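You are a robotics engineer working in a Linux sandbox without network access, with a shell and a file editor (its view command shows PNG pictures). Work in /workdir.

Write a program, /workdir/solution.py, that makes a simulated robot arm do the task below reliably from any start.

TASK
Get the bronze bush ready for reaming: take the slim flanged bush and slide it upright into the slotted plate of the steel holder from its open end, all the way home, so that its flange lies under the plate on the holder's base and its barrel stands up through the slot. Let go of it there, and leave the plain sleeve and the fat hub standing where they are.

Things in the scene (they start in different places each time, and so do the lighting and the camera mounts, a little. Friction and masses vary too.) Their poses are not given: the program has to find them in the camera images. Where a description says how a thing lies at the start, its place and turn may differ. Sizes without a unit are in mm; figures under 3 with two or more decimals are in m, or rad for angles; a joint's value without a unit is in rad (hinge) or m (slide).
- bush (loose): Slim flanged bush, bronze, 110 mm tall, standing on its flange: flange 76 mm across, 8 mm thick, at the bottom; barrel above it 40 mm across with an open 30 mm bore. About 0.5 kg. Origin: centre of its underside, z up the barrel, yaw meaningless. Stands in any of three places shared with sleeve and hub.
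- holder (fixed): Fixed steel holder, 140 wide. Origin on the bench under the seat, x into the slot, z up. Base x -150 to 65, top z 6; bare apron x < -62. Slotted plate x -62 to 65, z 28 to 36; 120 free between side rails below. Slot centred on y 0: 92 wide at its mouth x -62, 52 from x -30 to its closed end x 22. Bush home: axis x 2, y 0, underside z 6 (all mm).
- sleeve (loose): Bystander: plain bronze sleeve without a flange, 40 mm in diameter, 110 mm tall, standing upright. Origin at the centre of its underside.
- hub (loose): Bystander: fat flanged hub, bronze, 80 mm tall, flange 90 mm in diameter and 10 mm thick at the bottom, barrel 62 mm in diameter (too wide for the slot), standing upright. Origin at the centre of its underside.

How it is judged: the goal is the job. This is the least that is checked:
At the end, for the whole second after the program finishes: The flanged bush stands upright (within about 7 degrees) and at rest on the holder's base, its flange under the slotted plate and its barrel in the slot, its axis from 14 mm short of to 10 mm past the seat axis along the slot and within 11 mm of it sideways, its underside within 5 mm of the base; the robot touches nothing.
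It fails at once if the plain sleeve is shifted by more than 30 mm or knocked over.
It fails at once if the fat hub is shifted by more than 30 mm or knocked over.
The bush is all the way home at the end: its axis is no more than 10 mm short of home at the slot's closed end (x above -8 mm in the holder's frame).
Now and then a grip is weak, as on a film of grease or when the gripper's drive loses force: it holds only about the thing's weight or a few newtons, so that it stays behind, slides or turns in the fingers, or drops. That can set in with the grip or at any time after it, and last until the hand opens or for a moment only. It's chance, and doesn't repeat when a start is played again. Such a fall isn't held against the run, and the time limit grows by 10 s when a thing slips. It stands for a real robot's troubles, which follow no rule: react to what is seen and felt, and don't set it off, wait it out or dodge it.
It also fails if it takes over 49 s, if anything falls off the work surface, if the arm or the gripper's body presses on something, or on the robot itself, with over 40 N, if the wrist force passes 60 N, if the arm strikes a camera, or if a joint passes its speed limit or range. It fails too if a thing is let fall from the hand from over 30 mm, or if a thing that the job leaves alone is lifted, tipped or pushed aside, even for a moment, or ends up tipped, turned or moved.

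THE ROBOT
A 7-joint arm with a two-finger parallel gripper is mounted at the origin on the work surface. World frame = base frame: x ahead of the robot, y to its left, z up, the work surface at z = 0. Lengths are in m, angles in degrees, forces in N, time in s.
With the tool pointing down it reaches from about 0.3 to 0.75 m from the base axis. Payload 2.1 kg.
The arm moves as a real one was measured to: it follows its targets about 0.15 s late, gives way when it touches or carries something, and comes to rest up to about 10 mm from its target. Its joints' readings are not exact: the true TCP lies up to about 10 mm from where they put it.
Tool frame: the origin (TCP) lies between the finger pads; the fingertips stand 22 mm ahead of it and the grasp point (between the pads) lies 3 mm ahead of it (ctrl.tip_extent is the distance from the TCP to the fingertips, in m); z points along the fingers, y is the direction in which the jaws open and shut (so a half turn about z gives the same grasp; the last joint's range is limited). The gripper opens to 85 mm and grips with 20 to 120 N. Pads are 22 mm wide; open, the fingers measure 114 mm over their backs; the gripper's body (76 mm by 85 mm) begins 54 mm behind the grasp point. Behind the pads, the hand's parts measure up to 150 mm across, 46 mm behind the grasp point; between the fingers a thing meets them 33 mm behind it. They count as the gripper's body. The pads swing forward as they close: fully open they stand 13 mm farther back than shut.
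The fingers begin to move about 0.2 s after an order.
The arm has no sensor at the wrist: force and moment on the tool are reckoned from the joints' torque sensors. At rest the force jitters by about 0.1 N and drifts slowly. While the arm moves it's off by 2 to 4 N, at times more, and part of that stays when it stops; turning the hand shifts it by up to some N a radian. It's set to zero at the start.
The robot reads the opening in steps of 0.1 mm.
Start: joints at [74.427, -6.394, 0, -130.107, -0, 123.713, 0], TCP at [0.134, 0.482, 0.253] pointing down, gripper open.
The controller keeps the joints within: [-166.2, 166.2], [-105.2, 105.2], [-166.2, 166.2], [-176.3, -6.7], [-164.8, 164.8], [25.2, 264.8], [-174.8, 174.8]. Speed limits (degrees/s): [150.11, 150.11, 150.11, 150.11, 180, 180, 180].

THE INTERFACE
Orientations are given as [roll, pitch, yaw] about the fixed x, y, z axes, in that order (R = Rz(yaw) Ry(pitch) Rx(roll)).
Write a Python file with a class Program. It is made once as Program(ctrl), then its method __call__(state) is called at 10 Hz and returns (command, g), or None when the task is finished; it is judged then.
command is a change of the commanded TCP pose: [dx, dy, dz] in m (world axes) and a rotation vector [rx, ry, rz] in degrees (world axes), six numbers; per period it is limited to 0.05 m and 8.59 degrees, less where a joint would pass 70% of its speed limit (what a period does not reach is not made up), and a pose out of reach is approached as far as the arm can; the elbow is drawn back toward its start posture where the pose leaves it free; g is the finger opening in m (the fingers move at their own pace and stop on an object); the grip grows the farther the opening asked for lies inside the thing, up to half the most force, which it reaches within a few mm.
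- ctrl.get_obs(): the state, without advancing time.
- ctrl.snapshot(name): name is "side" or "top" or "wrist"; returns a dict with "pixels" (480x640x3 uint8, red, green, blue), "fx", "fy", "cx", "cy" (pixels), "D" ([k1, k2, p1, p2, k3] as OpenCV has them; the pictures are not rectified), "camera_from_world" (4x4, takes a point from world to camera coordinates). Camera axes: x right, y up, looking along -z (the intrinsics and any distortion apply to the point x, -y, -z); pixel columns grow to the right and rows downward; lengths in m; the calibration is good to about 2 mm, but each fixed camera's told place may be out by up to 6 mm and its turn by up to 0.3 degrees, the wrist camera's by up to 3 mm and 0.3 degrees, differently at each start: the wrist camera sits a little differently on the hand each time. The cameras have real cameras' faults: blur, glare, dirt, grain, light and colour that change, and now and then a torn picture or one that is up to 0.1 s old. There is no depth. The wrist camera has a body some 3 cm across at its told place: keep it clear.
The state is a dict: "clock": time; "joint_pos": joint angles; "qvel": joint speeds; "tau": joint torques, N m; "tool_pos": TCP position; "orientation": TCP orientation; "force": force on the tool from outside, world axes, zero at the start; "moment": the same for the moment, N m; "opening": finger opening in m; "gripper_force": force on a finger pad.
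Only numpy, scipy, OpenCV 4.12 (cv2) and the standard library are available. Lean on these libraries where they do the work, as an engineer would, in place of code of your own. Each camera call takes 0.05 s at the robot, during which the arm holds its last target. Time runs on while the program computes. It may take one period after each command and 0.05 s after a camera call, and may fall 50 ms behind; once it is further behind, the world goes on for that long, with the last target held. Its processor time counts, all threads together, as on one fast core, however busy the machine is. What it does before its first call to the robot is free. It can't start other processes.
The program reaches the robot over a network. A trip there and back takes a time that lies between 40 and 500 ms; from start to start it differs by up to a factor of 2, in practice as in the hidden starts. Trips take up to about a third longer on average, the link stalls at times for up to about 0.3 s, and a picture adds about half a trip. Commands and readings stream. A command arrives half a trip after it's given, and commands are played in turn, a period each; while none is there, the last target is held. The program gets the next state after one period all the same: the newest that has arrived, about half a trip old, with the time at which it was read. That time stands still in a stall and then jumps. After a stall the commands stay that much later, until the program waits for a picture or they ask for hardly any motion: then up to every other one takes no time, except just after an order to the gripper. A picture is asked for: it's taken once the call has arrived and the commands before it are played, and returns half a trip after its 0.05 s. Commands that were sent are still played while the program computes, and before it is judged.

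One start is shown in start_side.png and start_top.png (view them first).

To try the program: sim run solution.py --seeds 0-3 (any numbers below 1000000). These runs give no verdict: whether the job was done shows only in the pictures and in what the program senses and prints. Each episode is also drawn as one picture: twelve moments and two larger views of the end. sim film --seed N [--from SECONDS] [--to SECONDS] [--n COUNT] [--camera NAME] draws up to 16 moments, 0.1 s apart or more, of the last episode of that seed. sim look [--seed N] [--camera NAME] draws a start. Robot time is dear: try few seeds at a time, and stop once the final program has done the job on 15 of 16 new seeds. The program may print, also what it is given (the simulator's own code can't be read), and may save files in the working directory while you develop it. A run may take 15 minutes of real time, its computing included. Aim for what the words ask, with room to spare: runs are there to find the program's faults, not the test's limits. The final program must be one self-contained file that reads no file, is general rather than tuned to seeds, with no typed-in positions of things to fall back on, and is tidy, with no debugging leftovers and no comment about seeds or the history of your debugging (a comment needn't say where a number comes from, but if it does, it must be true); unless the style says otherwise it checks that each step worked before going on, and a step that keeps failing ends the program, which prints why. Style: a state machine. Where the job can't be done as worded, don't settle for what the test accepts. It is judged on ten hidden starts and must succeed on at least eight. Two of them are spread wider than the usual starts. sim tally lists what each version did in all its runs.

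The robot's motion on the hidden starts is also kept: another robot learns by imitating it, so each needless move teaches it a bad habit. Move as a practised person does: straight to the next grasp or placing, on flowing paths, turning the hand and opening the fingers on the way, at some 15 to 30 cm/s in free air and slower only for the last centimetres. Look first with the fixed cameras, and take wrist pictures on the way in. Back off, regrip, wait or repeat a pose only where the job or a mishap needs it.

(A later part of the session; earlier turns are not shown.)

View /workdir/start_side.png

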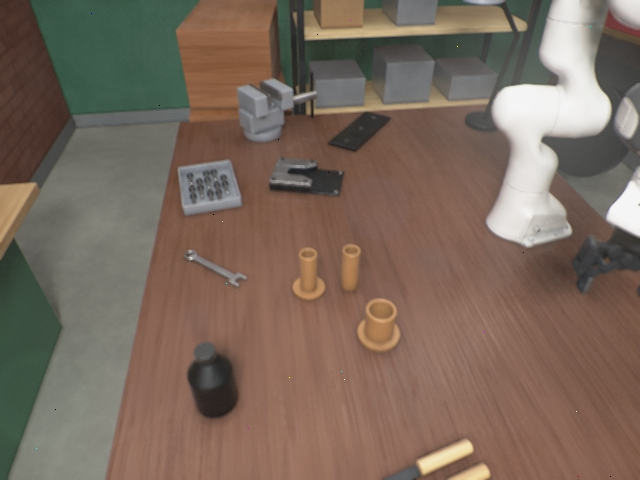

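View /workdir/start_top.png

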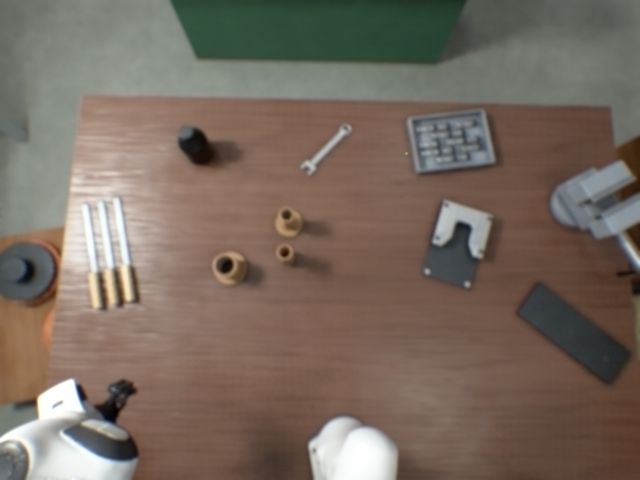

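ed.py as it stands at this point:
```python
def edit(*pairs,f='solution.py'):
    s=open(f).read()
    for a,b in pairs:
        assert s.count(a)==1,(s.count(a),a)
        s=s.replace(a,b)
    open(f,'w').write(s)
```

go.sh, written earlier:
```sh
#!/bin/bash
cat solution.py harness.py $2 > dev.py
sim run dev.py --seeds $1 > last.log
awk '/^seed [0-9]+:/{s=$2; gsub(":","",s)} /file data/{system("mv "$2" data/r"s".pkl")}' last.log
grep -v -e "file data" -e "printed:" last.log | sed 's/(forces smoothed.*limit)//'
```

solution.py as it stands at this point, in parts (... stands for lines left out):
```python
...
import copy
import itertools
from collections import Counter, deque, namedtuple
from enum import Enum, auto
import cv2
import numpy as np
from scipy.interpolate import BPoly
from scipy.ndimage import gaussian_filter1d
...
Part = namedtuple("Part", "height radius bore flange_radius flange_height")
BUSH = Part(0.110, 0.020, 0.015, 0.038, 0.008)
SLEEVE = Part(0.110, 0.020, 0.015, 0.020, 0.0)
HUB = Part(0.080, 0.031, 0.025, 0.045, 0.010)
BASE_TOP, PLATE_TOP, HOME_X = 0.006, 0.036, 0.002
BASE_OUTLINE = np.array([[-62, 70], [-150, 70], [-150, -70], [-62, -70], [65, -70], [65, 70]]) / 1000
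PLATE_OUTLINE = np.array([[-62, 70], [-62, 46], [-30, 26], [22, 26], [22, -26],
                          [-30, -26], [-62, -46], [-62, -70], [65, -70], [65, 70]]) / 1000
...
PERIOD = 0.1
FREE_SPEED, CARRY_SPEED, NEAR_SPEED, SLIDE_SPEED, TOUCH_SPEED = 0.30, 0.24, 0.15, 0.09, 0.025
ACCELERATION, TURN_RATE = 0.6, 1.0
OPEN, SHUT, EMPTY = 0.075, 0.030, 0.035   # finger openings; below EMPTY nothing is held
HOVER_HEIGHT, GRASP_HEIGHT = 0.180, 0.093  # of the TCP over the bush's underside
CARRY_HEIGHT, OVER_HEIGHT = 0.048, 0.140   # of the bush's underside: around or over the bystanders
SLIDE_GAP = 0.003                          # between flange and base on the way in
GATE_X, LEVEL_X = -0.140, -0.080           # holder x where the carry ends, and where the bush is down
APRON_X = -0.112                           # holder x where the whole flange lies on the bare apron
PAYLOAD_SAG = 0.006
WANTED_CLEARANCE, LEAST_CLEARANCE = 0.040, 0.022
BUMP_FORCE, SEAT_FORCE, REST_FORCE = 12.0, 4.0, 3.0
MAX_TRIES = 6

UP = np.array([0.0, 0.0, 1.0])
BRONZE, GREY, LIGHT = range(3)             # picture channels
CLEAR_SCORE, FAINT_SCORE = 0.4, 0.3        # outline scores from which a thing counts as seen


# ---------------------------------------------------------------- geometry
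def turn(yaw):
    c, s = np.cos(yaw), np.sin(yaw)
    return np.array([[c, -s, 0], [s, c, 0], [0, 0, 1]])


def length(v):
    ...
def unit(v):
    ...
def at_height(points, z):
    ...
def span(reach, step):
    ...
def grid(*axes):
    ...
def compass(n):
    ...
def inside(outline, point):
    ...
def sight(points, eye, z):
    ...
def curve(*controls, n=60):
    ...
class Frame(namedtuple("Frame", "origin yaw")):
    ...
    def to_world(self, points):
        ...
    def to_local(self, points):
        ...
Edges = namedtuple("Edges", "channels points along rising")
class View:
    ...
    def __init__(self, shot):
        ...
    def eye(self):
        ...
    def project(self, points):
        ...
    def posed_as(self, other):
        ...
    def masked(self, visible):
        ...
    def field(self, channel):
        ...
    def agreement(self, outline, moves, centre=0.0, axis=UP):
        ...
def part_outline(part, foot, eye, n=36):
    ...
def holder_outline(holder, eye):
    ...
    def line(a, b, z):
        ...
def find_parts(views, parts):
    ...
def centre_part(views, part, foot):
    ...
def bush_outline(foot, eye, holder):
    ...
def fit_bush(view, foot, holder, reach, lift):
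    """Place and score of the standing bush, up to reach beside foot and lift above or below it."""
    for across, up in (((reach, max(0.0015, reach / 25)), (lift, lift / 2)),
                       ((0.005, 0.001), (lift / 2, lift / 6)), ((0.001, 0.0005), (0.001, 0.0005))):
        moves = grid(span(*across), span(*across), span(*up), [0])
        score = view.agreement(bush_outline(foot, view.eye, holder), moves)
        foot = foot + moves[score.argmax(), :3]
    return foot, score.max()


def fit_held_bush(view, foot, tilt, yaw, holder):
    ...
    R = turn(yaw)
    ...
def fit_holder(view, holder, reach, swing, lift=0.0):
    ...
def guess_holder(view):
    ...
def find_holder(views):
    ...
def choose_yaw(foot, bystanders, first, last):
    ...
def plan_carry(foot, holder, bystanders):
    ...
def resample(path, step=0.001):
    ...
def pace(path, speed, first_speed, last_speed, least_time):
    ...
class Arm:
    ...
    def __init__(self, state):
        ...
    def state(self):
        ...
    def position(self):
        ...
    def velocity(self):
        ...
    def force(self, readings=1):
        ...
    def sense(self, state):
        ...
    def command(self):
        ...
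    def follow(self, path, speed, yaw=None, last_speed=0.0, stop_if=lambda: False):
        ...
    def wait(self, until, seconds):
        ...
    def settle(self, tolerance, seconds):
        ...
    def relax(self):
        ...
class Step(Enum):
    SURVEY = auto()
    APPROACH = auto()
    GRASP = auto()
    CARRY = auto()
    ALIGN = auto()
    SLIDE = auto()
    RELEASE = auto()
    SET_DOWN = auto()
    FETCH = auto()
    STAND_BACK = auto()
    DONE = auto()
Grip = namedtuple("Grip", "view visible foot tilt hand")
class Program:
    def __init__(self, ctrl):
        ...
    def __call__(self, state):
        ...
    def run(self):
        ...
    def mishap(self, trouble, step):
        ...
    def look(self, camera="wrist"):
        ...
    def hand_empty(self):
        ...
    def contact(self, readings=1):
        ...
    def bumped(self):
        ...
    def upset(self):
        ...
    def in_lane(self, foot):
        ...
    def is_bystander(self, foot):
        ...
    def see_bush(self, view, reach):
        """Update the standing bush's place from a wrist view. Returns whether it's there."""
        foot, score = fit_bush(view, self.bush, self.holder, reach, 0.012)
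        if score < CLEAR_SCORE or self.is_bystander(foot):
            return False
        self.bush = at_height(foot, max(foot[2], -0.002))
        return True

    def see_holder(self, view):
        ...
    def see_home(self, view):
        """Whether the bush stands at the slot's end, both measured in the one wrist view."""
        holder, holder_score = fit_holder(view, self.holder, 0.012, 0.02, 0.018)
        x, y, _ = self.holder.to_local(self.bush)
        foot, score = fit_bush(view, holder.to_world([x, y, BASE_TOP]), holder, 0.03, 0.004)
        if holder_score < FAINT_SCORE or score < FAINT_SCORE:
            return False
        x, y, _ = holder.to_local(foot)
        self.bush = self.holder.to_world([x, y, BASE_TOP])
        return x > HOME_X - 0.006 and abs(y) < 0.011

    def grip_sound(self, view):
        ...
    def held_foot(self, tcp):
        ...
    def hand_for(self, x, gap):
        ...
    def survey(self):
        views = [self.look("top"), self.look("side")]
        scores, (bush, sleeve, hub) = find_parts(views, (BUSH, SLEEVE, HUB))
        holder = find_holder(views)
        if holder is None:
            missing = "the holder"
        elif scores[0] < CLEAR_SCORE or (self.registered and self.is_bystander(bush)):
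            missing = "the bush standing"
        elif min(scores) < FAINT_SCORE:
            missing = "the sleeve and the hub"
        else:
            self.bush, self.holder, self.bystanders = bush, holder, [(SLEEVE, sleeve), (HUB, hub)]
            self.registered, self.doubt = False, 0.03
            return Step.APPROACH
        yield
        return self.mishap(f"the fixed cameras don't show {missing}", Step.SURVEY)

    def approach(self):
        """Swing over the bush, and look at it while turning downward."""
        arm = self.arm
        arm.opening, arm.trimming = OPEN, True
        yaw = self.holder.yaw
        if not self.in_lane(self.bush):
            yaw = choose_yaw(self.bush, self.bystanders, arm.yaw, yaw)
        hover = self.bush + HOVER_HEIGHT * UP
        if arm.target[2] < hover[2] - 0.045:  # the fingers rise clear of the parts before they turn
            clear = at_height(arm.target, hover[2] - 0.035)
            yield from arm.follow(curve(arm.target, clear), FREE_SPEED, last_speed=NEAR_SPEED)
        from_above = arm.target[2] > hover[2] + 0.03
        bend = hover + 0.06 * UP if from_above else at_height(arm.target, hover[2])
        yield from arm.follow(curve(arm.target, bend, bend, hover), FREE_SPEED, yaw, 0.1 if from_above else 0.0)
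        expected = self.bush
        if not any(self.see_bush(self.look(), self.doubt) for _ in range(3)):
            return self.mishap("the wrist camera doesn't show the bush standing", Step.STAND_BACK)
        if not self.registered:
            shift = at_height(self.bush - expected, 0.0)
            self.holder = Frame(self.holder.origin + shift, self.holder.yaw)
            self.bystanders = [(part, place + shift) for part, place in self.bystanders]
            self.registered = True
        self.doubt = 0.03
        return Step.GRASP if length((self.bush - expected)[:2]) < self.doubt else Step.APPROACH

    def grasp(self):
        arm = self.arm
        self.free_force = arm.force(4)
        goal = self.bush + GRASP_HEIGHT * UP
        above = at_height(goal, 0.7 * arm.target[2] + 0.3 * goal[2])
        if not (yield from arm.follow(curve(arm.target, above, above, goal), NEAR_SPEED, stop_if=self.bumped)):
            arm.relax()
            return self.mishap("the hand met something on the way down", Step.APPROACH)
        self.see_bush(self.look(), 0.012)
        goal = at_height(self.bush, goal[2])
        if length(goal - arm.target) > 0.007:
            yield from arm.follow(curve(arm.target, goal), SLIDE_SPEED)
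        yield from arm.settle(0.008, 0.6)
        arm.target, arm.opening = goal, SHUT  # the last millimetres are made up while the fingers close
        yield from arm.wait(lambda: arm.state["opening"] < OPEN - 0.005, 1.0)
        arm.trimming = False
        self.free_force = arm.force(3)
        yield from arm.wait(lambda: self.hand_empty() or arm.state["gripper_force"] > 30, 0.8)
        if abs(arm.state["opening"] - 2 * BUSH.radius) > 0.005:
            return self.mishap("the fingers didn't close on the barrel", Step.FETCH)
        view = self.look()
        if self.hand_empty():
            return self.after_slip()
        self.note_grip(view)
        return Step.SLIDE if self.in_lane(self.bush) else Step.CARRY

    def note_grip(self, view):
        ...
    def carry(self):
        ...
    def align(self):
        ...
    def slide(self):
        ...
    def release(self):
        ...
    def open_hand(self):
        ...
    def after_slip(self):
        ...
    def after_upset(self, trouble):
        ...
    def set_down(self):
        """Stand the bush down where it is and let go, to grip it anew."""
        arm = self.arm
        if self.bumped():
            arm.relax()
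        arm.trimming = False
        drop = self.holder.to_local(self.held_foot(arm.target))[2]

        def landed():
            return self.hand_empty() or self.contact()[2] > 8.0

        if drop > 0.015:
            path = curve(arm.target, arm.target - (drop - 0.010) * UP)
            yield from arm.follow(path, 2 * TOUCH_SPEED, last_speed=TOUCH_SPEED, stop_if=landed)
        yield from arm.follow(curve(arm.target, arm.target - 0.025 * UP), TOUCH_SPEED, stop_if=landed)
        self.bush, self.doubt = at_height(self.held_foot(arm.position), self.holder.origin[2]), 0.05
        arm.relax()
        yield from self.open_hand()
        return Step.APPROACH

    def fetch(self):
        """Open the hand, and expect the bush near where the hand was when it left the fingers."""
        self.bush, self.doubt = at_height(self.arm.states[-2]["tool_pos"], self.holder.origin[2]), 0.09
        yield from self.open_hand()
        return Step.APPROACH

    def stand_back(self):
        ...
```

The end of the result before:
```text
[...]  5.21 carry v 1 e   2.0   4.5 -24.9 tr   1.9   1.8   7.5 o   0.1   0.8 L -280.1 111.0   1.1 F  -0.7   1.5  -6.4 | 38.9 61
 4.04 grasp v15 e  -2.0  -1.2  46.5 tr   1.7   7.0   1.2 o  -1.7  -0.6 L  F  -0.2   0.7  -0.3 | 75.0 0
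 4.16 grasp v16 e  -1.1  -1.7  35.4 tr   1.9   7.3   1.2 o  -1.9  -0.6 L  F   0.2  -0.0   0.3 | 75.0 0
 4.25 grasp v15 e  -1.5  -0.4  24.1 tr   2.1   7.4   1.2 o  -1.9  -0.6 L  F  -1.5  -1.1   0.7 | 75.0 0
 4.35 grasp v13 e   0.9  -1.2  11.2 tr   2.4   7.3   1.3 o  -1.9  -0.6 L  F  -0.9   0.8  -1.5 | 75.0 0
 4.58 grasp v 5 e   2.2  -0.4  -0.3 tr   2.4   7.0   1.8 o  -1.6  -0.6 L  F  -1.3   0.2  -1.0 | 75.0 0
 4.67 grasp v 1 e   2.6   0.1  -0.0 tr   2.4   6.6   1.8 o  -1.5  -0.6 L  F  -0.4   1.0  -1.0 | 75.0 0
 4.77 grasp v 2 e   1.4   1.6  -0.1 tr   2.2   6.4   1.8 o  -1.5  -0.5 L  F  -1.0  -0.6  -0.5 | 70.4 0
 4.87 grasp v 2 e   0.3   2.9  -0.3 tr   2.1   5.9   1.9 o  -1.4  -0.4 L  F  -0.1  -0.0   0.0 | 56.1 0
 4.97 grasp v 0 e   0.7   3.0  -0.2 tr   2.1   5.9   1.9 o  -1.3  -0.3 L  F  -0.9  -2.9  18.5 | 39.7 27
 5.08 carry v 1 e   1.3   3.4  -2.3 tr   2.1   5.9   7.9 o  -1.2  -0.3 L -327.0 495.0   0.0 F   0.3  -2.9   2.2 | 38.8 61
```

```bash
cd /workdir; python3 - <<'E'
from ed import edit
edit(
('''        foot, score = fit_bush(view, self.bush, self.holder, reach, 0.012)
        if score < CLEAR_SCORE or self.is_bystander(foot):
''','''        patch = min(reach, NEAR_DOUBT)
        guesses = self.bush + grid(span(reach - patch, 2 * patch), span(reach - patch, 2 * patch), [0])
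        fits = [fit_bush(view, guess, self.holder, patch, 0.012) for guess in guesses]
        foot, score = max(((foot, 0.0 if self.is_bystander(foot) else score) for foot, score in fits),
                          key=lambda fit: fit[1])
        if score < CLEAR_SCORE:
'''),
("(reach, max(0.0015, reach / 25))","(reach, 0.0015)"),
("count as seen\n" if False else "counts as seen\n","counts as seen\nNEAR_DOUBT, WIDE_DOUBT = 0.03, 0.09        # how far around its expected place the bush is sought\n"),
("False, 0.03","False, NEAR_DOUBT"),("self.doubt = 0.03","self.doubt = NEAR_DOUBT"),
("origin[2]), 0.05","origin[2]), WIDE_DOUBT"),("origin[2]), 0.09","origin[2]), WIDE_DOUBT"),("states[-2]","states[-3]"),
("holder, 0.03, 0.004","holder, NEAR_DOUBT, 0.004"),
)
E
mk(){ cat > $1 <<E
def _fault(s,r):
    if _cur[0]=='$2' and $3<=s.n['$2']<$4: return r[0],$5
    return r
E
}
mk f2.py carry 10 11 0.0412
cat > f5.py <<'E'
_gs=_P.grip_sound
def _g(s,v): return _gs(s,v) and s.n['set_down']>0
_P.grip_sound=_g
E
cat > f6.py <<'E'
_sl=_P.slide
def _s(s):
    if s.n['release']==0:
        yield from s.arm.follow(curve(s.arm.target,s.hand_for(-0.009,0)),.09); yield from s.arm.wait(lambda:False,.4); return Step.RELEASE
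    return (yield from _sl(s))
_P.slide=_s
E
(./go.sh 21 f2.py; ./go.sh 22 f5.py; ./go.sh 23 f6.py) | cut -c1-1500
```

```text
seed 21: ran (19.05 s, 1.18 s of it while the program computed)
  peaks : {'wrist_N': 10.46, 'joint_speed': 0.34}
    6.9 s: the bush slipped out of the fingers; next FETCH.
    The bush is home.
    survey@0.0 approach@0.2 grasp@3.6 carry@5.3 fetch@6.9 approach@7.3 approach@8.5 grasp@9.3 carry@11.2 align@13.8 slide@14.6 release@16.3
    approach:B(6.5 -13.0 -0.5)0.82 | grasp:B(-2.5 2.5 5.0)0.58 | grasp:held(0.7 -2.1 -4.0) -1.0deg 0.52 | approach:B(26.5 20.5 9.0)0.13 | approach:B(22.0 -11.5 -1.5)0.87 | approach:B(23.0 -14.0 -10.0)0.11 | approach:B(-11.5 14.0 -19.0)0.25 | approach:B(26.0 -34.0 5.0)0.23 | approach:B(-14.5 -30.5 -9.0)0.09 | approach:B(5.0 -16.5 16.0)0.29 | approach:B(30.5 -24.0 -14.0)0.21 | approach:B(9.0 -23.5 9.0)0.20 | approach:B(0.0 1.0 1.5)0.87 | grasp:B(0.0 0.0 -4.0)0.54 | grasp:held(0.7 -2.1 0.0) -1.0deg 0.58 | align:held(-0.9 0.5 0.0) -0.1deg 0.68 | align:H(-3.3 0.0) 1.7deg 0.57 | release:H(-6.6 -2.7) -0.9deg 0.78 | release:B(5.0 5.0 -7.0)0.80
    final (2.4 7.2 6.0) held (0.4 -1.5 -102.1) gaps (61.9 36.3)
seed 21 drawn, picture: /workdir/pics/film_42_21.png
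1 run
seed 22: ran (24.82 s, 1.25 s of it while the program computed)
  peaks : {'wrist_N': 13.85, 'joint_speed': 0.22}
    6.3 s: the bush slipped out of the fingers; next FETCH.
    14.2 s: the bush has shifted in the fingers; next SET_DOWN.
    The bush is home.
    survey@0.0 approach@0.2 grasp@3.3 carry@5.3 fetch@6.3 approach@6.9 grasp@8.2 carry@10.2 align@13.2 set_down@14.2 approach@16.6 grasp@17.8 slide@19.7 release@21.8
    approach:B(14.0 -5.0 -2.5)0.84 | grasp:B(-1.5 2.0 1.5)0.65 | grasp:held(3.4 0.2 0.0) -0.5deg 0.60 | approach:B(28.5 29.5 -16.5)0.12 | approach:B(27.5 -6.0 -13.5)0.25 | approach:B(-8.0 -14.0 6.0)0.12 | approach:B(36.0 25.5 7.5)0.20 | approach:B(-4.0 -18.5 -3.0)0.84 | approach:B(16.5 17.5 15.5)0.16 | approach:B(27.0 18.0 5.5)0.20 | approach:B(-2.5 -29.5 -12.0)0.20 | approach:B(6.0 -15.0 -1.0)0.17 | grasp:B(-2.0 2.0 1.0)0.55 | grasp:held(1.8 -1.2 -1.0) 0.0deg 0.60 | align:held(0.0 0.0 0.0) 0.0deg 0.63 | align:held(0.0 0.0 0.0) 0.0deg 0.63 | align:held(0.0 0.0 0.0) 0.0deg 0.63 | approach:B(29.5 -16.0 5.5)0.15 | approach:B(26.0 -4.0 10.5)0.23 | approach:B(4.5 -31.0 5.0)0.15 | approach:B(-19.5 -21.0 10.0)0.17 | approach:B(-2.5 0.5 13.0)0.86 | approach:B(7.0 -23.5 0.5)0.18 | approach:B(19.0 26.0 17.5)0.19 | approach:B(4.0 -3.0 -19.0)0.30 | approach:B(30.5 17.0 -4.0)0.23 | grasp:B(4.5 1.0 -9.0)0.70 | grasp:held(0.3 -0.4 2.0) 0.5deg 0.70 | grasp:H(-6.7 -2.0) 1.4deg 0.80 | release:H(-2.7 -4.7) -0.3deg 0.77 | release:B(-2.0 4.0 -6.5)0.83
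    final (3.4 0.7 6.0) held (0.2 -0.5 -103.6) gaps (34.9 76.3)
seed 22 drawn, picture: /workdir/pics/film_43_22.png
1 run
seed 23: ran (18.09 s, 0.79 s of it while the program computed)
  peaks : {'wrist_N': 9.21, 'joint_speed': 0.39}
    12.3 s: the bush isn't seen at home; next APPROACH.
    The bush is home.
    survey@0.0 approach@0.2 grasp@3.3 carry@5.0 align@8.1 slide@9.1 release@10.4 approach@12.3 grasp@12.8 slide@14.7 release@15.4
    approach:B(11.5 -5.5 3.0)0.74 | grasp:B(-2.5 1.0 2.5)0.55 | grasp:held(1.4 -0.1 2.0) -1.4deg 0.49 | align:held(-1.2 -0.5 -4.0) -0.9deg 0.59 | align:H(-5.3 2.7) 1.1deg 0.50 | release:H(-3.4 -6.0) -0.6deg 0.77 | release:B(5.0 2.5 -6.3)0.64 | release:H(-4.1 -6.0) -0.6deg 0.78 | release:B(0.0 0.5 -4.5)0.64 | release:H(-3.4 -6.0) -0.6deg 0.77 | release:B(0.0 -0.5 -5.7)0.65 | approach:B(-1.0 -6.0 -9.5)0.62 | grasp:B(0.0 1.5 3.0)0.48 | grasp:held(-0.2 -1.6 0.0) 0.0deg 0.56 | grasp:H(-2.0 -3.3) 0.6deg 0.55 | release:H(-1.4 -2.6) -0.9deg 0.78 | release:B(-0.5 2.5 -5.5)0.67
    final (2.1 4.7 6.0) held (0.9 -1.5 -94.4) gaps (40.1 123.2)
seed 23 drawn, picture: /workdir/pics/film_44_23.png
1 run
```

```bash
cd /workdir; python3 - <<'E'
from ed import edit
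edit(
("at_height(foot, max(foot[2], -0.002))","at_height(foot, np.clip(foot[2], -0.002, BASE_TOP))  # on the bench or on the base"),
("at_height(self.bush, goal[2])","at_height(self.bush, min(goal[2], self.bush[2] + GRASP_HEIGHT))"),
)
from solution import *
rng=np.random.default_rng(0); over=0; G=[];T=[];F=[];n=0;S=[]
while n<250:
    P=[at_height(np.array(c)+rng.uniform(-.09,.09,2),0.) for c in((.6,.21),(.46,.12),(.48,.29))]; rng.shuffle(P)
    H=Frame(np.array([rng.uniform(.45,.69),rng.uniform(-.33,-.04),0]),rng.uniform(-.8,.8)); parts=(BUSH,SLEEVE,HUB)
    if any(length(P[i]-P[j])<parts[i].flange_radius+parts[j].flange_radius+.012 for i in range(3) for j in range(i)): continue
    L=H.to_local(np.array(P))[:,:2]
    if (length(L-np.clip(L,[-.15,-.07],[.065,.07]))<[.05,.032,.057]).any(): continue
    n+=1; by=[(SLEEVE,P[1]),(HUB,P[2])]; p=plan_carry(P[0],H,by); q=pace(p,.24,0,.04,0); assert np.isfinite(q).all()
    o=p[:,2].max()>.1; over+=o; T.append(len(q)); S.append(length(np.diff(q,axis=0)).max())
    if not o: G.append(min(length((p-b)[:,:2]).min()-a.radius-.038 for a,b in by))
    y=choose_yaw(P[0],by,1.3,H.yaw); F.append(min(length(np.maximum(abs(Frame(P[0],y).to_local(b)[:2])-[.018,.068],0))-a.radius for a,b in by))
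print(over,np.percentile(G,[0,5,50]),np.percentile(T,[50,95,100]),np.percentile(F,[0,5,50]),max(S))
print(pace(curve(UP,UP),.1,0,0,0).shape, pace(curve(UP,UP*1.001),.1,0.3,0,0).shape)
E
awk 'length>120' solution.py; sed -n '/^# -* the job/,$p' solution.py
```

```text
4 [0.01322911 0.02549863 0.04294695] [25.   36.55 47.  ] [0.03003745 0.04014576 0.07649496] 0.023989810460374218
(1, 3) (1, 3)
    shown = [z > PLATE_TOP or not inside(PLATE_OUTLINE, xy) for z, xy in zip(points[:, 2], sight(points, eye, PLATE_TOP))]
# ---------------------------------------------------------------- the job
class Step(Enum):
    SURVEY = auto()
    APPROACH = auto()
    GRASP = auto()
    CARRY = auto()
    ALIGN = auto()
    SLIDE = auto()
    RELEASE = auto()
    SET_DOWN = auto()
    FETCH = auto()
    STAND_BACK = auto()
    DONE = auto()


# The bush as it was gripped: wrist view, the part of it that the hand leaves free, foot, tilt, TCP frame.
Grip = namedtuple("Grip", "view visible foot tilt hand")


class Program:
    def __init__(self, ctrl):
        self.ctrl = ctrl
        self.machine = self.run()
        self.arm = None
        self.bush = None           # centre of its underside, as last seen
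        self.doubt = 0.0           # how far off that may be
        self.holder = None
        self.bystanders = []
        self.registered = False    # whether the places are in terms of the arm's own readings
        self.grip = None
        self.held_offset = None    # from the TCP to the bush's foot, turning with the hand
        self.free_force = None     # force reading while the hand and its load touch nothing
        self.trouble = ""

    def __call__(self, state):
        if self.arm is None:
            self.arm = Arm(state)
        self.arm.sense(state)
        try:
            next(self.machine)
        except StopIteration:
            return None
        return self.arm.command()

    def run(self):
        """The state machine. A step is a generator that yields each period and returns the next step."""
        step, tries = Step.SURVEY, Counter()
        while step is not Step.DONE:
            tries[step] += 1
            if tries[step] > MAX_TRIES:
                print(f"Giving up after {MAX_TRIES} tries at {step.name}: {self.trouble}.")
                return
            step = yield from getattr(self, step.name.lower())()
        print("The bush is home.")

    def mishap(self, trouble, step):
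        self.trouble = trouble
        print(f"{self.arm.state['clock']:.1f} s: {trouble}; next {step.name}.")
        return step

    # ---- senses
    def look(self, camera="wrist"):
        shot = self.ctrl.snapshot(camera)
        self.arm.states.append(self.ctrl.get_obs())
        return View(shot)

    def hand_empty(self):
        return self.arm.state["opening"] < EMPTY

    def contact(self, readings=1):
        """Force from touching something, in the holder's axes."""
        return (self.arm.force(readings) - self.free_force) @ turn(self.holder.yaw)

    def bumped(self):
        force = self.contact(3)
        return max(length(force[:2]), force[2], -force[2] / 2) > BUMP_FORCE  # downward, allow for the load

    def upset(self):
        return self.hand_empty() or self.bumped()

    def in_lane(self, foot):
        """Whether a bush there stands on the base with a straight way into the slot."""
        x, y, _ = self.holder.to_local(foot)
        return GATE_X < x < 0.03 and abs(y) < 0.025

    def is_bystander(self, foot):
        return any(length((foot - place)[:2]) < 0.04 for _, place in self.bystanders)

    def see_bush(self, view, reach):
        """Update the standing bush's place from a wrist view. Returns whether it's there."""
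        patch = min(reach, NEAR_DOUBT)
        guesses = self.bush + grid(span(reach - patch, 2 * patch), span(reach - patch, 2 * patch), [0])
        fits = [fit_bush(view, guess, self.holder, patch, 0.012) for guess in guesses]
        foot, score = max(((foot, 0.0 if self.is_bystander(foot) else score) for foot, score in fits),
                          key=lambda fit: fit[1])
        if score < CLEAR_SCORE:
            return False
        self.bush = at_height(foot, np.clip(foot[2], -0.002, BASE_TOP))  # on the bench or on the base
        return True

    def see_holder(self, view):
        """Update the holder's frame from a wrist view. Returns whether it's there."""
        holder, score = fit_holder(view, self.holder, 0.022, 0.02)
        if score > FAINT_SCORE:
            self.holder = holder
        return score > FAINT_SCORE

    def see_home(self, view):
        """Whether the bush stands at the slot's end, both measured in the one wrist view."""
        holder, holder_score = fit_holder(view, self.holder, 0.012, 0.02, 0.018)
        x, y, _ = self.holder.to_local(self.bush)
        foot, score = fit_bush(view, holder.to_world([x, y, BASE_TOP]), holder, NEAR_DOUBT, 0.004)
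        if holder_score < FAINT_SCORE or score < FAINT_SCORE:
            return False
        x, y, _ = holder.to_local(foot)
        self.bush = self.holder.to_world([x, y, BASE_TOP])
        return x > HOME_X - 0.006 and abs(y) < 0.011

    def grip_sound(self, view):
        """Update the bush's place in the hand. Returns whether it's still held upright and deep enough."""
        grip = self.grip
        foot, tilt, score = fit_held_bush(view.posed_as(grip.view), grip.foot, grip.tilt, grip.hand.yaw, self.holder)
        if score > FAINT_SCORE:
            self.held_offset = grip.hand.to_local(foot)
        return score > FAINT_SCORE and abs(tilt - grip.tilt) < 0.06 and length(foot - grip.foot) < 0.010

    def held_foot(self, tcp):
        return tcp + turn(self.arm.yaw) @ self.held_offset

    def hand_for(self, x, gap):
        """The TCP position that holds the bush at x on the slot's centre line, gap above the base."""
        return self.holder.to_world([x, 0, BASE_TOP + gap] - self.held_offset)

    # ---- steps
    def survey(self):
        views = [self.look("top"), self.look("side")]
        scores, (bush, sleeve, hub) = find_parts(views, (BUSH, SLEEVE, HUB))
        holder = find_holder(views)
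        if holder is None:
            missing = "the holder"
        elif scores[0] < CLEAR_SCORE or (self.registered and self.is_bystander(bush)):
            missing = "the bush standing"
        elif min(scores) < FAINT_SCORE:
            missing = "the sleeve and the hub"
        else:
            self.bush, self.holder, self.bystanders = bush, holder, [(SLEEVE, sleeve), (HUB, hub)]
            self.registered, self.doubt = False, NEAR_DOUBT
            return Step.APPROACH
        yield
        return self.mishap(f"the fixed cameras don't show {missing}", Step.SURVEY)

    def approach(self):
        """Swing over the bush, and look at it while turning downward."""
        arm = self.arm
        arm.opening, arm.trimming = OPEN, True
        yaw = self.holder.yaw
        if not self.in_lane(self.bush):
            yaw = choose_yaw(self.bush, self.bystanders, arm.yaw, yaw)
        hover = self.bush + HOVER_HEIGHT * UP
        if arm.target[2] < hover[2] - 0.045:  # the fingers rise clear of the parts before they turn
            clear = at_height(arm.target, hover[2] - 0.035)
            yield from arm.follow(curve(arm.target, clear), FREE_SPEED, last_speed=NEAR_SPEED)
        from_above = arm.target[2] > hover[2] + 0.03
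        bend = hover + 0.06 * UP if from_above else at_height(arm.target, hover[2])
        yield from arm.follow(curve(arm.target, bend, bend, hover), FREE_SPEED, yaw, 0.1 if from_above else 0.0)
        expected = self.bush
        if not any(self.see_bush(self.look(), self.doubt) for _ in range(3)):
            return self.mishap("the wrist camera doesn't show the bush standing", Step.STAND_BACK)
        if not self.registered:
            shift = at_height(self.bush - expected, 0.0)
            self.holder = Frame(self.holder.origin + shift, self.holder.yaw)
            self.bystanders = [(part, place + shift) for part, place in self.bystanders]
            self.registered = True
        self.doubt = NEAR_DOUBT
        return Step.GRASP if length((self.bush - expected)[:2]) < self.doubt else Step.APPROACH

    def grasp(self):
        arm = self.arm
        self.free_force = arm.force(4)
        goal = self.bush + GRASP_HEIGHT * UP
        above = at_height(goal, 0.7 * arm.target[2] + 0.3 * goal[2])
        if not (yield from arm.follow(curve(arm.target, above, above, goal), NEAR_SPEED, stop_if=self.bumped)):
            arm.relax()
            return self.mishap("the hand met something on the way down", Step.APPROACH)
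        self.see_bush(self.look(), 0.012)
        goal = at_height(self.bush, min(goal[2], self.bush[2] + GRASP_HEIGHT))
        if length(goal - arm.target) > 0.007:
            yield from arm.follow(curve(arm.target, goal), SLIDE_SPEED)
        yield from arm.settle(0.008, 0.6)
        arm.target, arm.opening = goal, SHUT  # the last millimetres are made up while the fingers close
        yield from arm.wait(lambda: arm.state["opening"] < OPEN - 0.005, 1.0)
        arm.trimming = False
        self.free_force = arm.force(3)
        yield from arm.wait(lambda: self.hand_empty() or arm.state["gripper_force"] > 30, 0.8)
        if abs(arm.state["opening"] - 2 * BUSH.radius) > 0.005:
            return self.mishap("the fingers didn't close on the barrel", Step.FETCH)
        view = self.look()
        if self.hand_empty():
            return self.after_slip()
        self.note_grip(view)
        return Step.SLIDE if self.in_lane(self.bush) else Step.CARRY

    def note_grip(self, view):
        """Record how the bush sits in the hand, and how high the bench is by the arm's readings."""
        hand = Frame(self.arm.position, self.arm.yaw)
        centred = hand.to_world(hand.to_local(self.bush) * [1, 0, 1])
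        foot, tilt, _ = fit_held_bush(view, centred, 0.0, hand.yaw, self.holder)
        visible = np.ones_like(view.visible)
        fingertips = view.project(hand.to_world([-0.013, 0, -self.ctrl.tip_extent]))
        visible[int(fingertips[1]):] = 0
        rings = np.vstack([compass(24) * (BUSH.flange_radius + 0.004), compass(24) * BUSH.radius + BUSH.height * UP])
        cv2.fillConvexPoly(visible, cv2.convexHull(np.int32(view.project(foot + rings))), 0)
        self.grip, self.held_offset = Grip(view, visible, foot, tilt, hand), hand.to_local(foot)
        on_base = inside(BASE_OUTLINE, self.holder.to_local(foot))
        self.holder = Frame(at_height(self.holder.origin, foot[2] - on_base * BASE_TOP), self.holder.yaw)
        if self.in_lane(foot):
            self.see_holder(view.masked(visible))

    def carry(self):
        arm = self.arm
        feet = plan_carry(self.held_foot(arm.target), self.holder, self.bystanders)
        offsets = np.linspace(turn(arm.yaw) @ self.held_offset, turn(self.holder.yaw) @ self.held_offset, len(feet))
        arm.trim = arm.trim + PAYLOAD_SAG * UP
        arm.trimming = True
        if (yield from arm.follow(feet - offsets, CARRY_SPEED, self.holder.yaw, 0.04, self.upset)):
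            return Step.ALIGN
        return self.after_upset("the bush met something on the way")

    def align(self):
        """Check the grip and the holder's place in one picture, then glide down in front of the slot."""
        arm = self.arm
        for _ in range(3):
            view = self.look()
            if self.hand_empty():
                return self.after_slip()
            sound = self.grip_sound(view)
            if sound and self.see_holder(view.masked(self.grip.visible)):
                break
        else:
            if not sound:
                apron = at_height(self.hand_for(APRON_X, 0.0), arm.target[2])
                yield from arm.follow(curve(arm.target, apron), SLIDE_SPEED, stop_if=self.upset)
                return self.after_upset("the bush has shifted in the fingers")
            print("The wrist camera doesn't show the holder: going by the fixed cameras and by touch.")
        self.free_force = arm.force(4)
        arm.trim[2] = min(arm.trim[2], PAYLOAD_SAG)  # on the way down, the joints' friction holds the arm up
        path = curve(arm.target, self.hand_for(GATE_X + 0.015, 0.025),
                     self.hand_for(APRON_X, SLIDE_GAP), self.hand_for(LEVEL_X, SLIDE_GAP))
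        if (yield from arm.follow(path, NEAR_SPEED, self.holder.yaw, SLIDE_SPEED, self.upset)):
            return Step.SLIDE
        return self.after_upset("the bush met something in front of the slot")

    def slide(self):
        """Run into the slot, then feel for its end and for the base."""
        arm = self.arm
        x = self.holder.to_local(self.held_foot(arm.target))[0]
        slow_x = HOME_X - 0.008
        if x < slow_x:
            path = curve(arm.target, self.hand_for(x + 0.2 * (slow_x - x), SLIDE_GAP), self.hand_for(slow_x, 0.001))
            if not (yield from arm.follow(path, SLIDE_SPEED, self.holder.yaw, TOUCH_SPEED, self.upset)):
                return self.after_upset("the bush jammed in the slot")
        arm.trimming = False
        while not self.upset():
            x, _, z = self.holder.to_local(self.held_foot(arm.target))
            along, across, up = self.contact()
            if x > HOME_X + 0.018 or (along < -SEAT_FORCE and x > HOME_X + 0.008):
                break
            give = 0.0005 * (across - np.clip(across, -SEAT_FORCE, SEAT_FORCE))
            sink = 0.001 if up < REST_FORCE and z > BASE_TOP - 0.007 else 0.0
            arm.target = arm.target + turn(self.holder.yaw) @ [TOUCH_SPEED * PERIOD, give, -sink]
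            yield
        return self.after_slip() if self.hand_empty() else Step.RELEASE

    def release(self):
        """Let go, rise clear, and check from there that the bush stands at home."""
        arm = self.arm
        self.bush = self.held_foot(arm.position)
        arm.relax()
        yield from self.open_hand()
        yield from arm.follow(curve(arm.target, arm.target + 0.075 * UP), CARRY_SPEED)
        if any(self.see_home(self.look()) for _ in range(3)):
            return Step.DONE
        return self.mishap("the bush isn't seen at home", Step.APPROACH)

    def open_hand(self):
        arm = self.arm
        arm.opening, arm.trim[2] = OPEN, 0.0
        yield from arm.wait(lambda: arm.state["opening"] > 2 * BUSH.radius + 0.008, 1.5)

    # ---- steps after a mishap
    def after_slip(self):
        return self.mishap("the bush slipped out of the fingers", Step.FETCH)

    def after_upset(self, trouble):
        return self.after_slip() if self.hand_empty() else self.mishap(trouble, Step.SET_DOWN)

    def set_down(self):
        """Stand the bush down where it is and let go, to grip it anew."""
        arm = self.arm
        if self.bumped():
            arm.relax()
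        arm.trimming = False
        drop = self.holder.to_local(self.held_foot(arm.target))[2]

        def landed():
            return self.hand_empty() or self.contact()[2] > 8.0

        if drop > 0.015:
            path = curve(arm.target, arm.target - (drop - 0.010) * UP)
            yield from arm.follow(path, 2 * TOUCH_SPEED, last_speed=TOUCH_SPEED, stop_if=landed)
        yield from arm.follow(curve(arm.target, arm.target - 0.025 * UP), TOUCH_SPEED, stop_if=landed)
        self.bush, self.doubt = at_height(self.held_foot(arm.position), self.holder.origin[2]), WIDE_DOUBT
        arm.relax()
        yield from self.open_hand()
        return Step.APPROACH

    def fetch(self):
        """Open the hand, and expect the bush near where the hand was when it left the fingers."""
        self.bush, self.doubt = at_height(self.arm.states[-3]["tool_pos"], self.holder.origin[2]), WIDE_DOUBT
        yield from self.open_hand()
        return Step.APPROACH

    def stand_back(self):
        """Clear the fixed cameras' view."""
        arm = self.arm
        raised = at_height(arm.target, 0.30)
        yield from arm.follow(curve(arm.target, raised, at_height(0.32 * unit(raised[:2]), 0.30)), FREE_SPEED)
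        return Step.SURVEY
```

```bash
cd /workdir; python3 - <<'E'
from ed import edit
edit(("    shown = [z > PLATE_TOP or not inside(PLATE_OUTLINE, xy) for z, xy in zip(points[:, 2], sight(points, eye, PLATE_TOP))]",
"    shown = [z > PLATE_TOP or not inside(PLATE_OUTLINE, xy)\n             for z, xy in zip(points[:, 2], sight(points, eye, PLATE_TOP))]"))
E
sim run solution.py --seeds 1000-1007 | sed 's/(forces smoothed.*limit)//'
```

```text
seed 1000: ran (12.98 s, 0.65 s of it while the program computed)
  peaks : {'wrist_N': 8.52, 'joint_speed': 0.19}
  printed:
    The bush is home.
seed 1001: ran (13.67 s, 0.48 s of it while the program computed)
  peaks : {'wrist_N': 8.19, 'joint_speed': 0.3}
  printed:
    The bush is home.
seed 1002: ran (12.68 s, 0.56 s of it while the program computed)
  peaks : {'wrist_N': 7.5, 'joint_speed': 0.27}
  printed:
    The bush is home.
seed 1003: ran (13.34 s, 0.53 s of it while the program computed)
  peaks : {'wrist_N': 7.83, 'joint_speed': 0.34}
  printed:
    The bush is home.
seed 1004: ran (12.85 s, 0.68 s of it while the program computed)
  peaks : {'wrist_N': 9.51, 'joint_speed': 0.18}
  printed:
    The bush is home.
seed 1005: ran (13.17 s, 0.56 s of it while the program computed)
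  peaks : {'wrist_N': 9.17, 'joint_speed': 0.35}
  printed:
    The bush is home.
seed 1006: ran (13.15 s, 0.6 s of it while the program computed)
  peaks : {'wrist_N': 6.87, 'joint_speed': 0.24}
  printed:
    The bush is home.
seed 1007: ran (11.88 s, 0.62 s of it while the program computed)
  peaks : {'wrist_N': 8.21, 'joint_speed': 0.18}
  printed:
    The bush is home.
seed 1000 drawn, picture: /workdir/pics/film_52_1000.png
seed 1001 drawn, picture: /workdir/pics/film_52_1001.png
seed 1002 drawn, picture: /workdir/pics/film_52_1002.png
seed 1003 drawn, picture: /workdir/pics/film_52_1003.png
seed 1004 drawn, picture: /workdir/pics/film_52_1004.png
seed 1005 drawn, picture: /workdir/pics/film_52_1005.png
seed 1006 drawn, picture: /workdir/pics/film_52_1006.png
seed 1007 drawn, picture: /workdir/pics/film_52_1007.png
8 run
```

View /workdir/pics/film_52_1001.png

```bash
cd /workdir; sim run solution.py --seeds 1008-1015 | sed 's/(forces smoothed.*limit)//' | grep -v printed; sim tally
```

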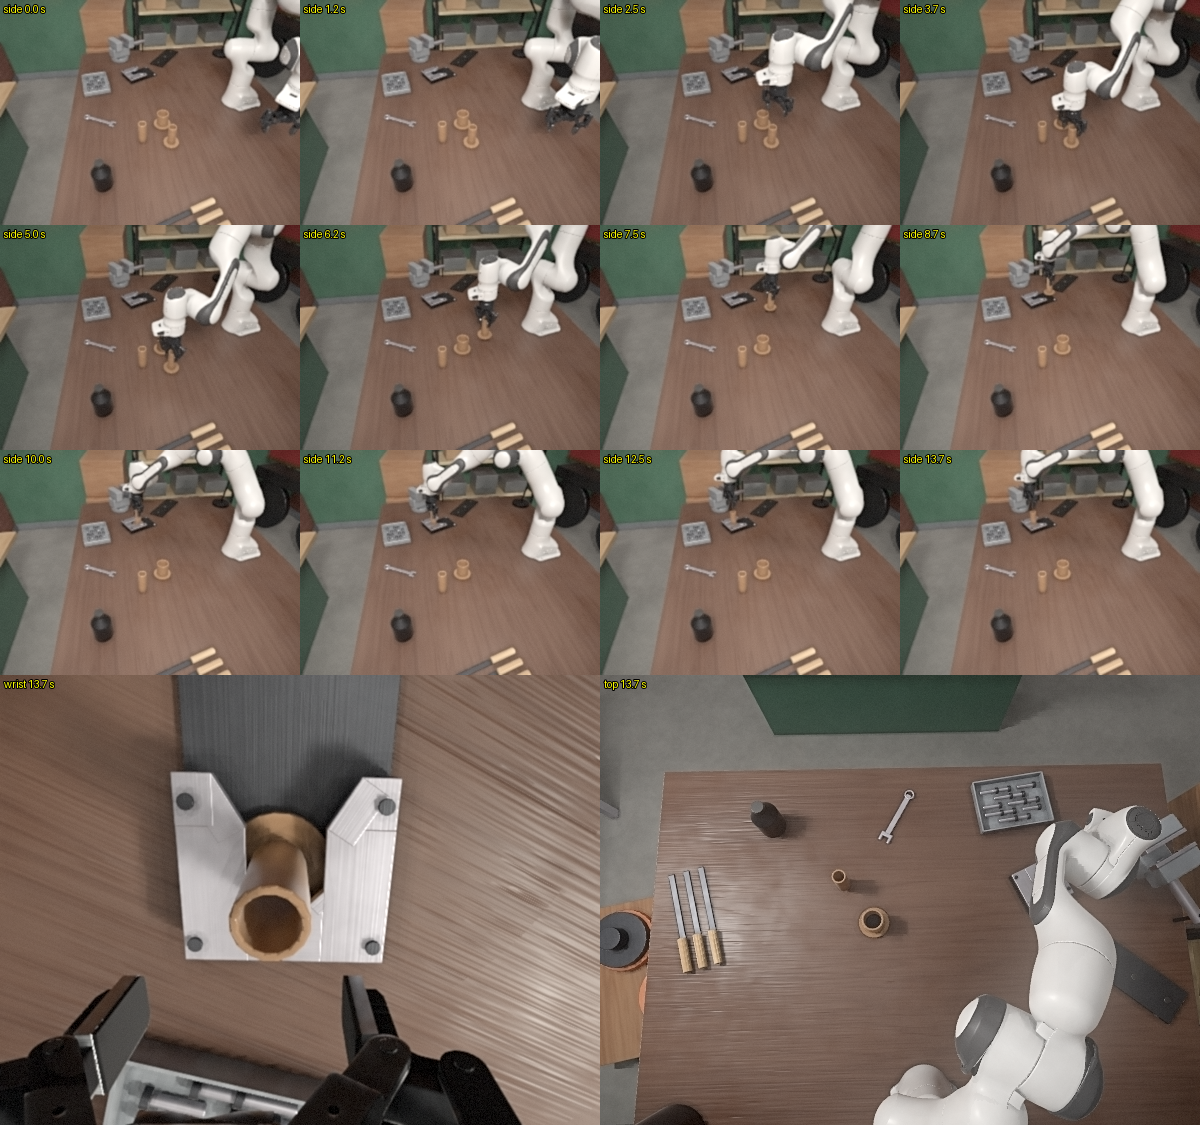

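```text
seed 1008: ran (13.68 s, 0.46 s of it while the program computed)
  peaks : {'wrist_N': 6.52, 'joint_speed': 0.24}
    The bush is home.
seed 1009: ran (15.88 s, 0.88 s of it while the program computed)
  peaks : {'wrist_N': 7.3, 'joint_speed': 0.21}
    5.6 s: the bush slipped out of the fingers; next FETCH.
    The bush is home.
seed 1010: ran (12.63 s, 0.62 s of it while the program computed)
  peaks : {'wrist_N': 6.65, 'joint_speed': 0.24}
    The bush is home.
seed 1011: ran (12.77 s, 0.46 s of it while the program computed)
  peaks : {'wrist_N': 7.09, 'joint_speed': 0.23}
    The bush is home.
seed 1012: ran (13.19 s, 0.88 s of it while the program computed)
  peaks : {'wrist_N': 6.05, 'joint_speed': 0.34}
    The bush is home.
seed 1013: ran (13.0 s, 0.61 s of it while the program computed)
  peaks : {'wrist_N': 9.14, 'joint_speed': 0.21}
    The bush is home.
seed 1014: ran (11.95 s, 0.64 s of it while the program computed)
  peaks : {'wrist_N': 7.13, 'joint_speed': 0.21}
    The bush is home.
seed 1015: ran (13.35 s, 0.69 s of it while the program computed)
  peaks : {'wrist_N': 8.78, 'joint_speed': 0.22}
    The bush is home.
seed 1008 drawn, picture: /workdir/pics/film_60_1008.png
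seed 1009 drawn, picture: /workdir/pics/film_60_1009.png
seed 1010 drawn, picture: /workdir/pics/film_60_1010.png
seed 1011 drawn, picture: /workdir/pics/film_60_1011.png
seed 1012 drawn, picture: /workdir/pics/film_60_1012.png
seed 1013 drawn, picture: /workdir/pics/film_60_1013.png
seed 1014 drawn, picture: /workdir/pics/film_60_1014.png
seed 1015 drawn, picture: /workdir/pics/film_60_1015.png
8 run
versions 1-1: 16 runs
version 2, probe.py: 2 runs, on seeds 1,9; peak wrist force 19 N, highest fall 0 mm, largest shift of a thing to be left alone 0 mm
version 3, dev.py: 3 runs, on seeds 0-2; peak wrist force 9 N, highest fall 0 mm, largest shift of a thing to be left alone 0 mm
version 4, dev.py: 8 runs, on seeds 0,3-9; peak wrist force 10 N, highest fall 0 mm, largest shift of a thing to be left alone 0 mm
version 5, dev.py: 8 runs, on seeds 10-17; peak wrist force 10 N, highest fall 2 mm, largest shift of a thing to be left alone 0 mm
version 6, dev.py: 1 runs, on seeds 18; peak wrist force 9 N, highest fall 21 mm, largest shift of a thing to be left alone 0 mm
version 7, dev.py: 1 runs, on seeds 19; peak wrist force 7 N, highest fall 0 mm, largest shift of a thing to be left alone 0 mm
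version 8, dev.py: 1 runs, on seeds 20; peak wrist force 8 N, highest fall 0 mm, largest shift of a thing to be left alone 0 mm
version 9, dev.py: 1 runs, on seeds 9; peak wrist force 8 N, highest fall 22 mm, largest shift of a thing to be left alone 0 mm
version 10, dev.py: 1 runs, on seeds 21; peak wrist force 10 N, highest fall 23 mm, largest shift of a thing to be left alone 0 mm
version 11, dev.py: 1 runs, on seeds 22; peak wrist force 14 N, highest fall 0 mm, largest shift of a thing to be left alone 0 mm
version 12, dev.py: 1 runs, on seeds 23; peak wrist force 9 N, highest fall 0 mm, largest shift of a thing to be left alone 0 mm
version 13, solution.py as it stands: 16 runs, on seeds 1000-1015; peak wrist force 10 N, highest fall 0 mm, largest shift of a thing to be left alone 0 mm
```

```bash
cd /workdir; python3 -c "
import cv2,glob,numpy as np
I=[cv2.putText(cv2.resize(cv2.imread(glob.glob(f'pics/film_*_{s}.png')[0])[675:,:600],(480,360)),str(s),(5,50),0,.8,(0,255,0),2) for s in range(1000,1016)]
cv2.imwrite('pics/ends.png',np.vstack([np.hstack(I[i:i+4]) for i in range(0,16,4)]))"; grep -nE "seed|pickle|open\(" solution.py; sim tally | tail -1
```

View /workdir/pics/ends.png

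```text
version 13, solution.py as it stands: 16 runs, on seeds 1000-1015; peak wrist force 10 N, highest fall 0 mm, largest shift of a thing to be left alone 0 mm
```

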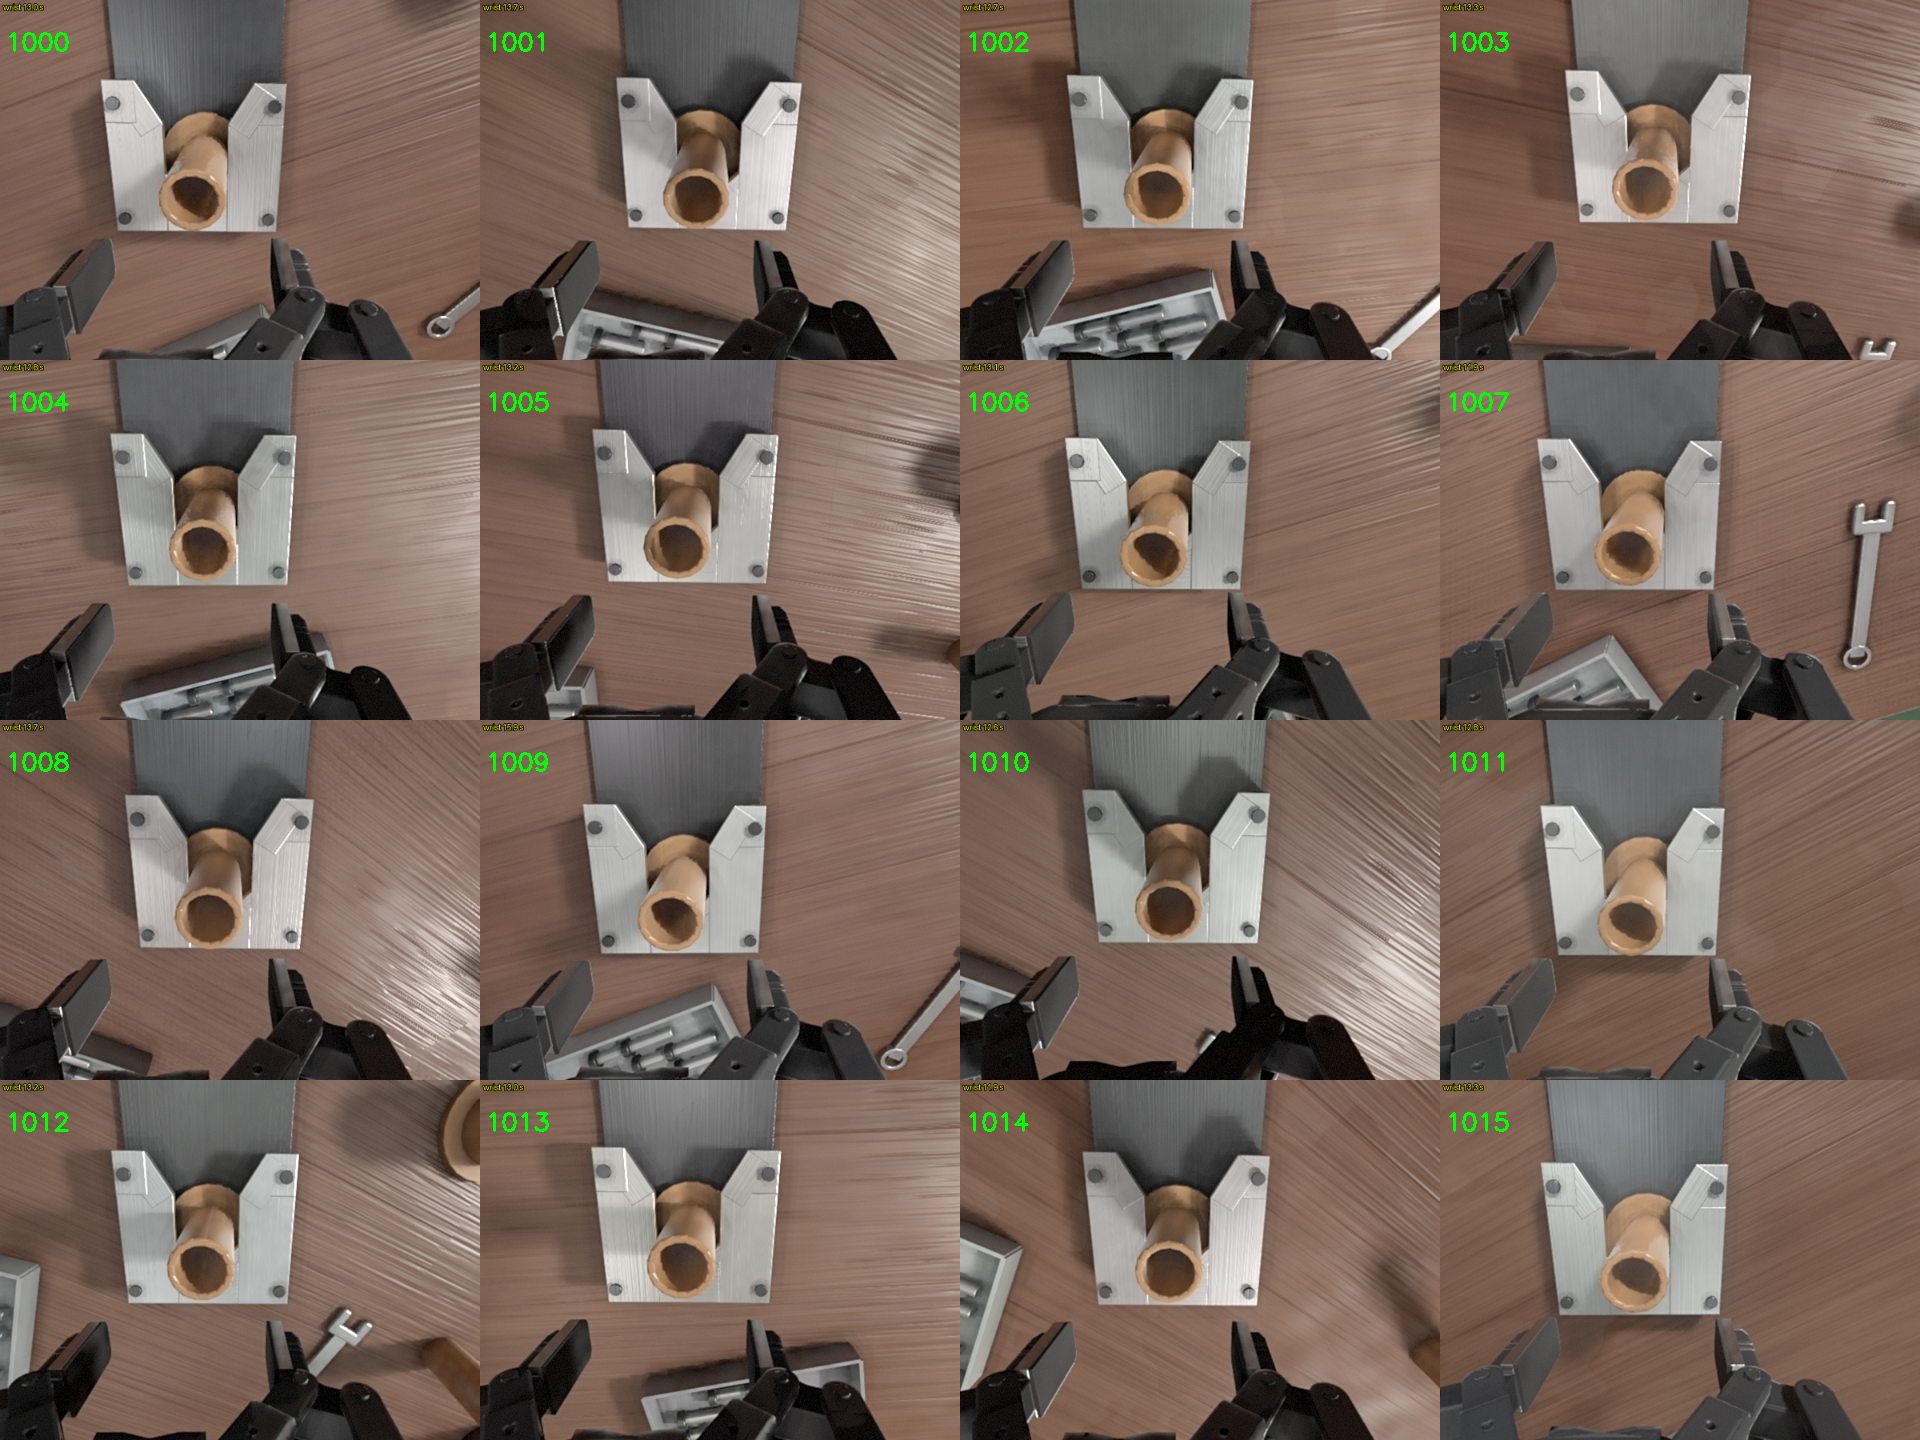

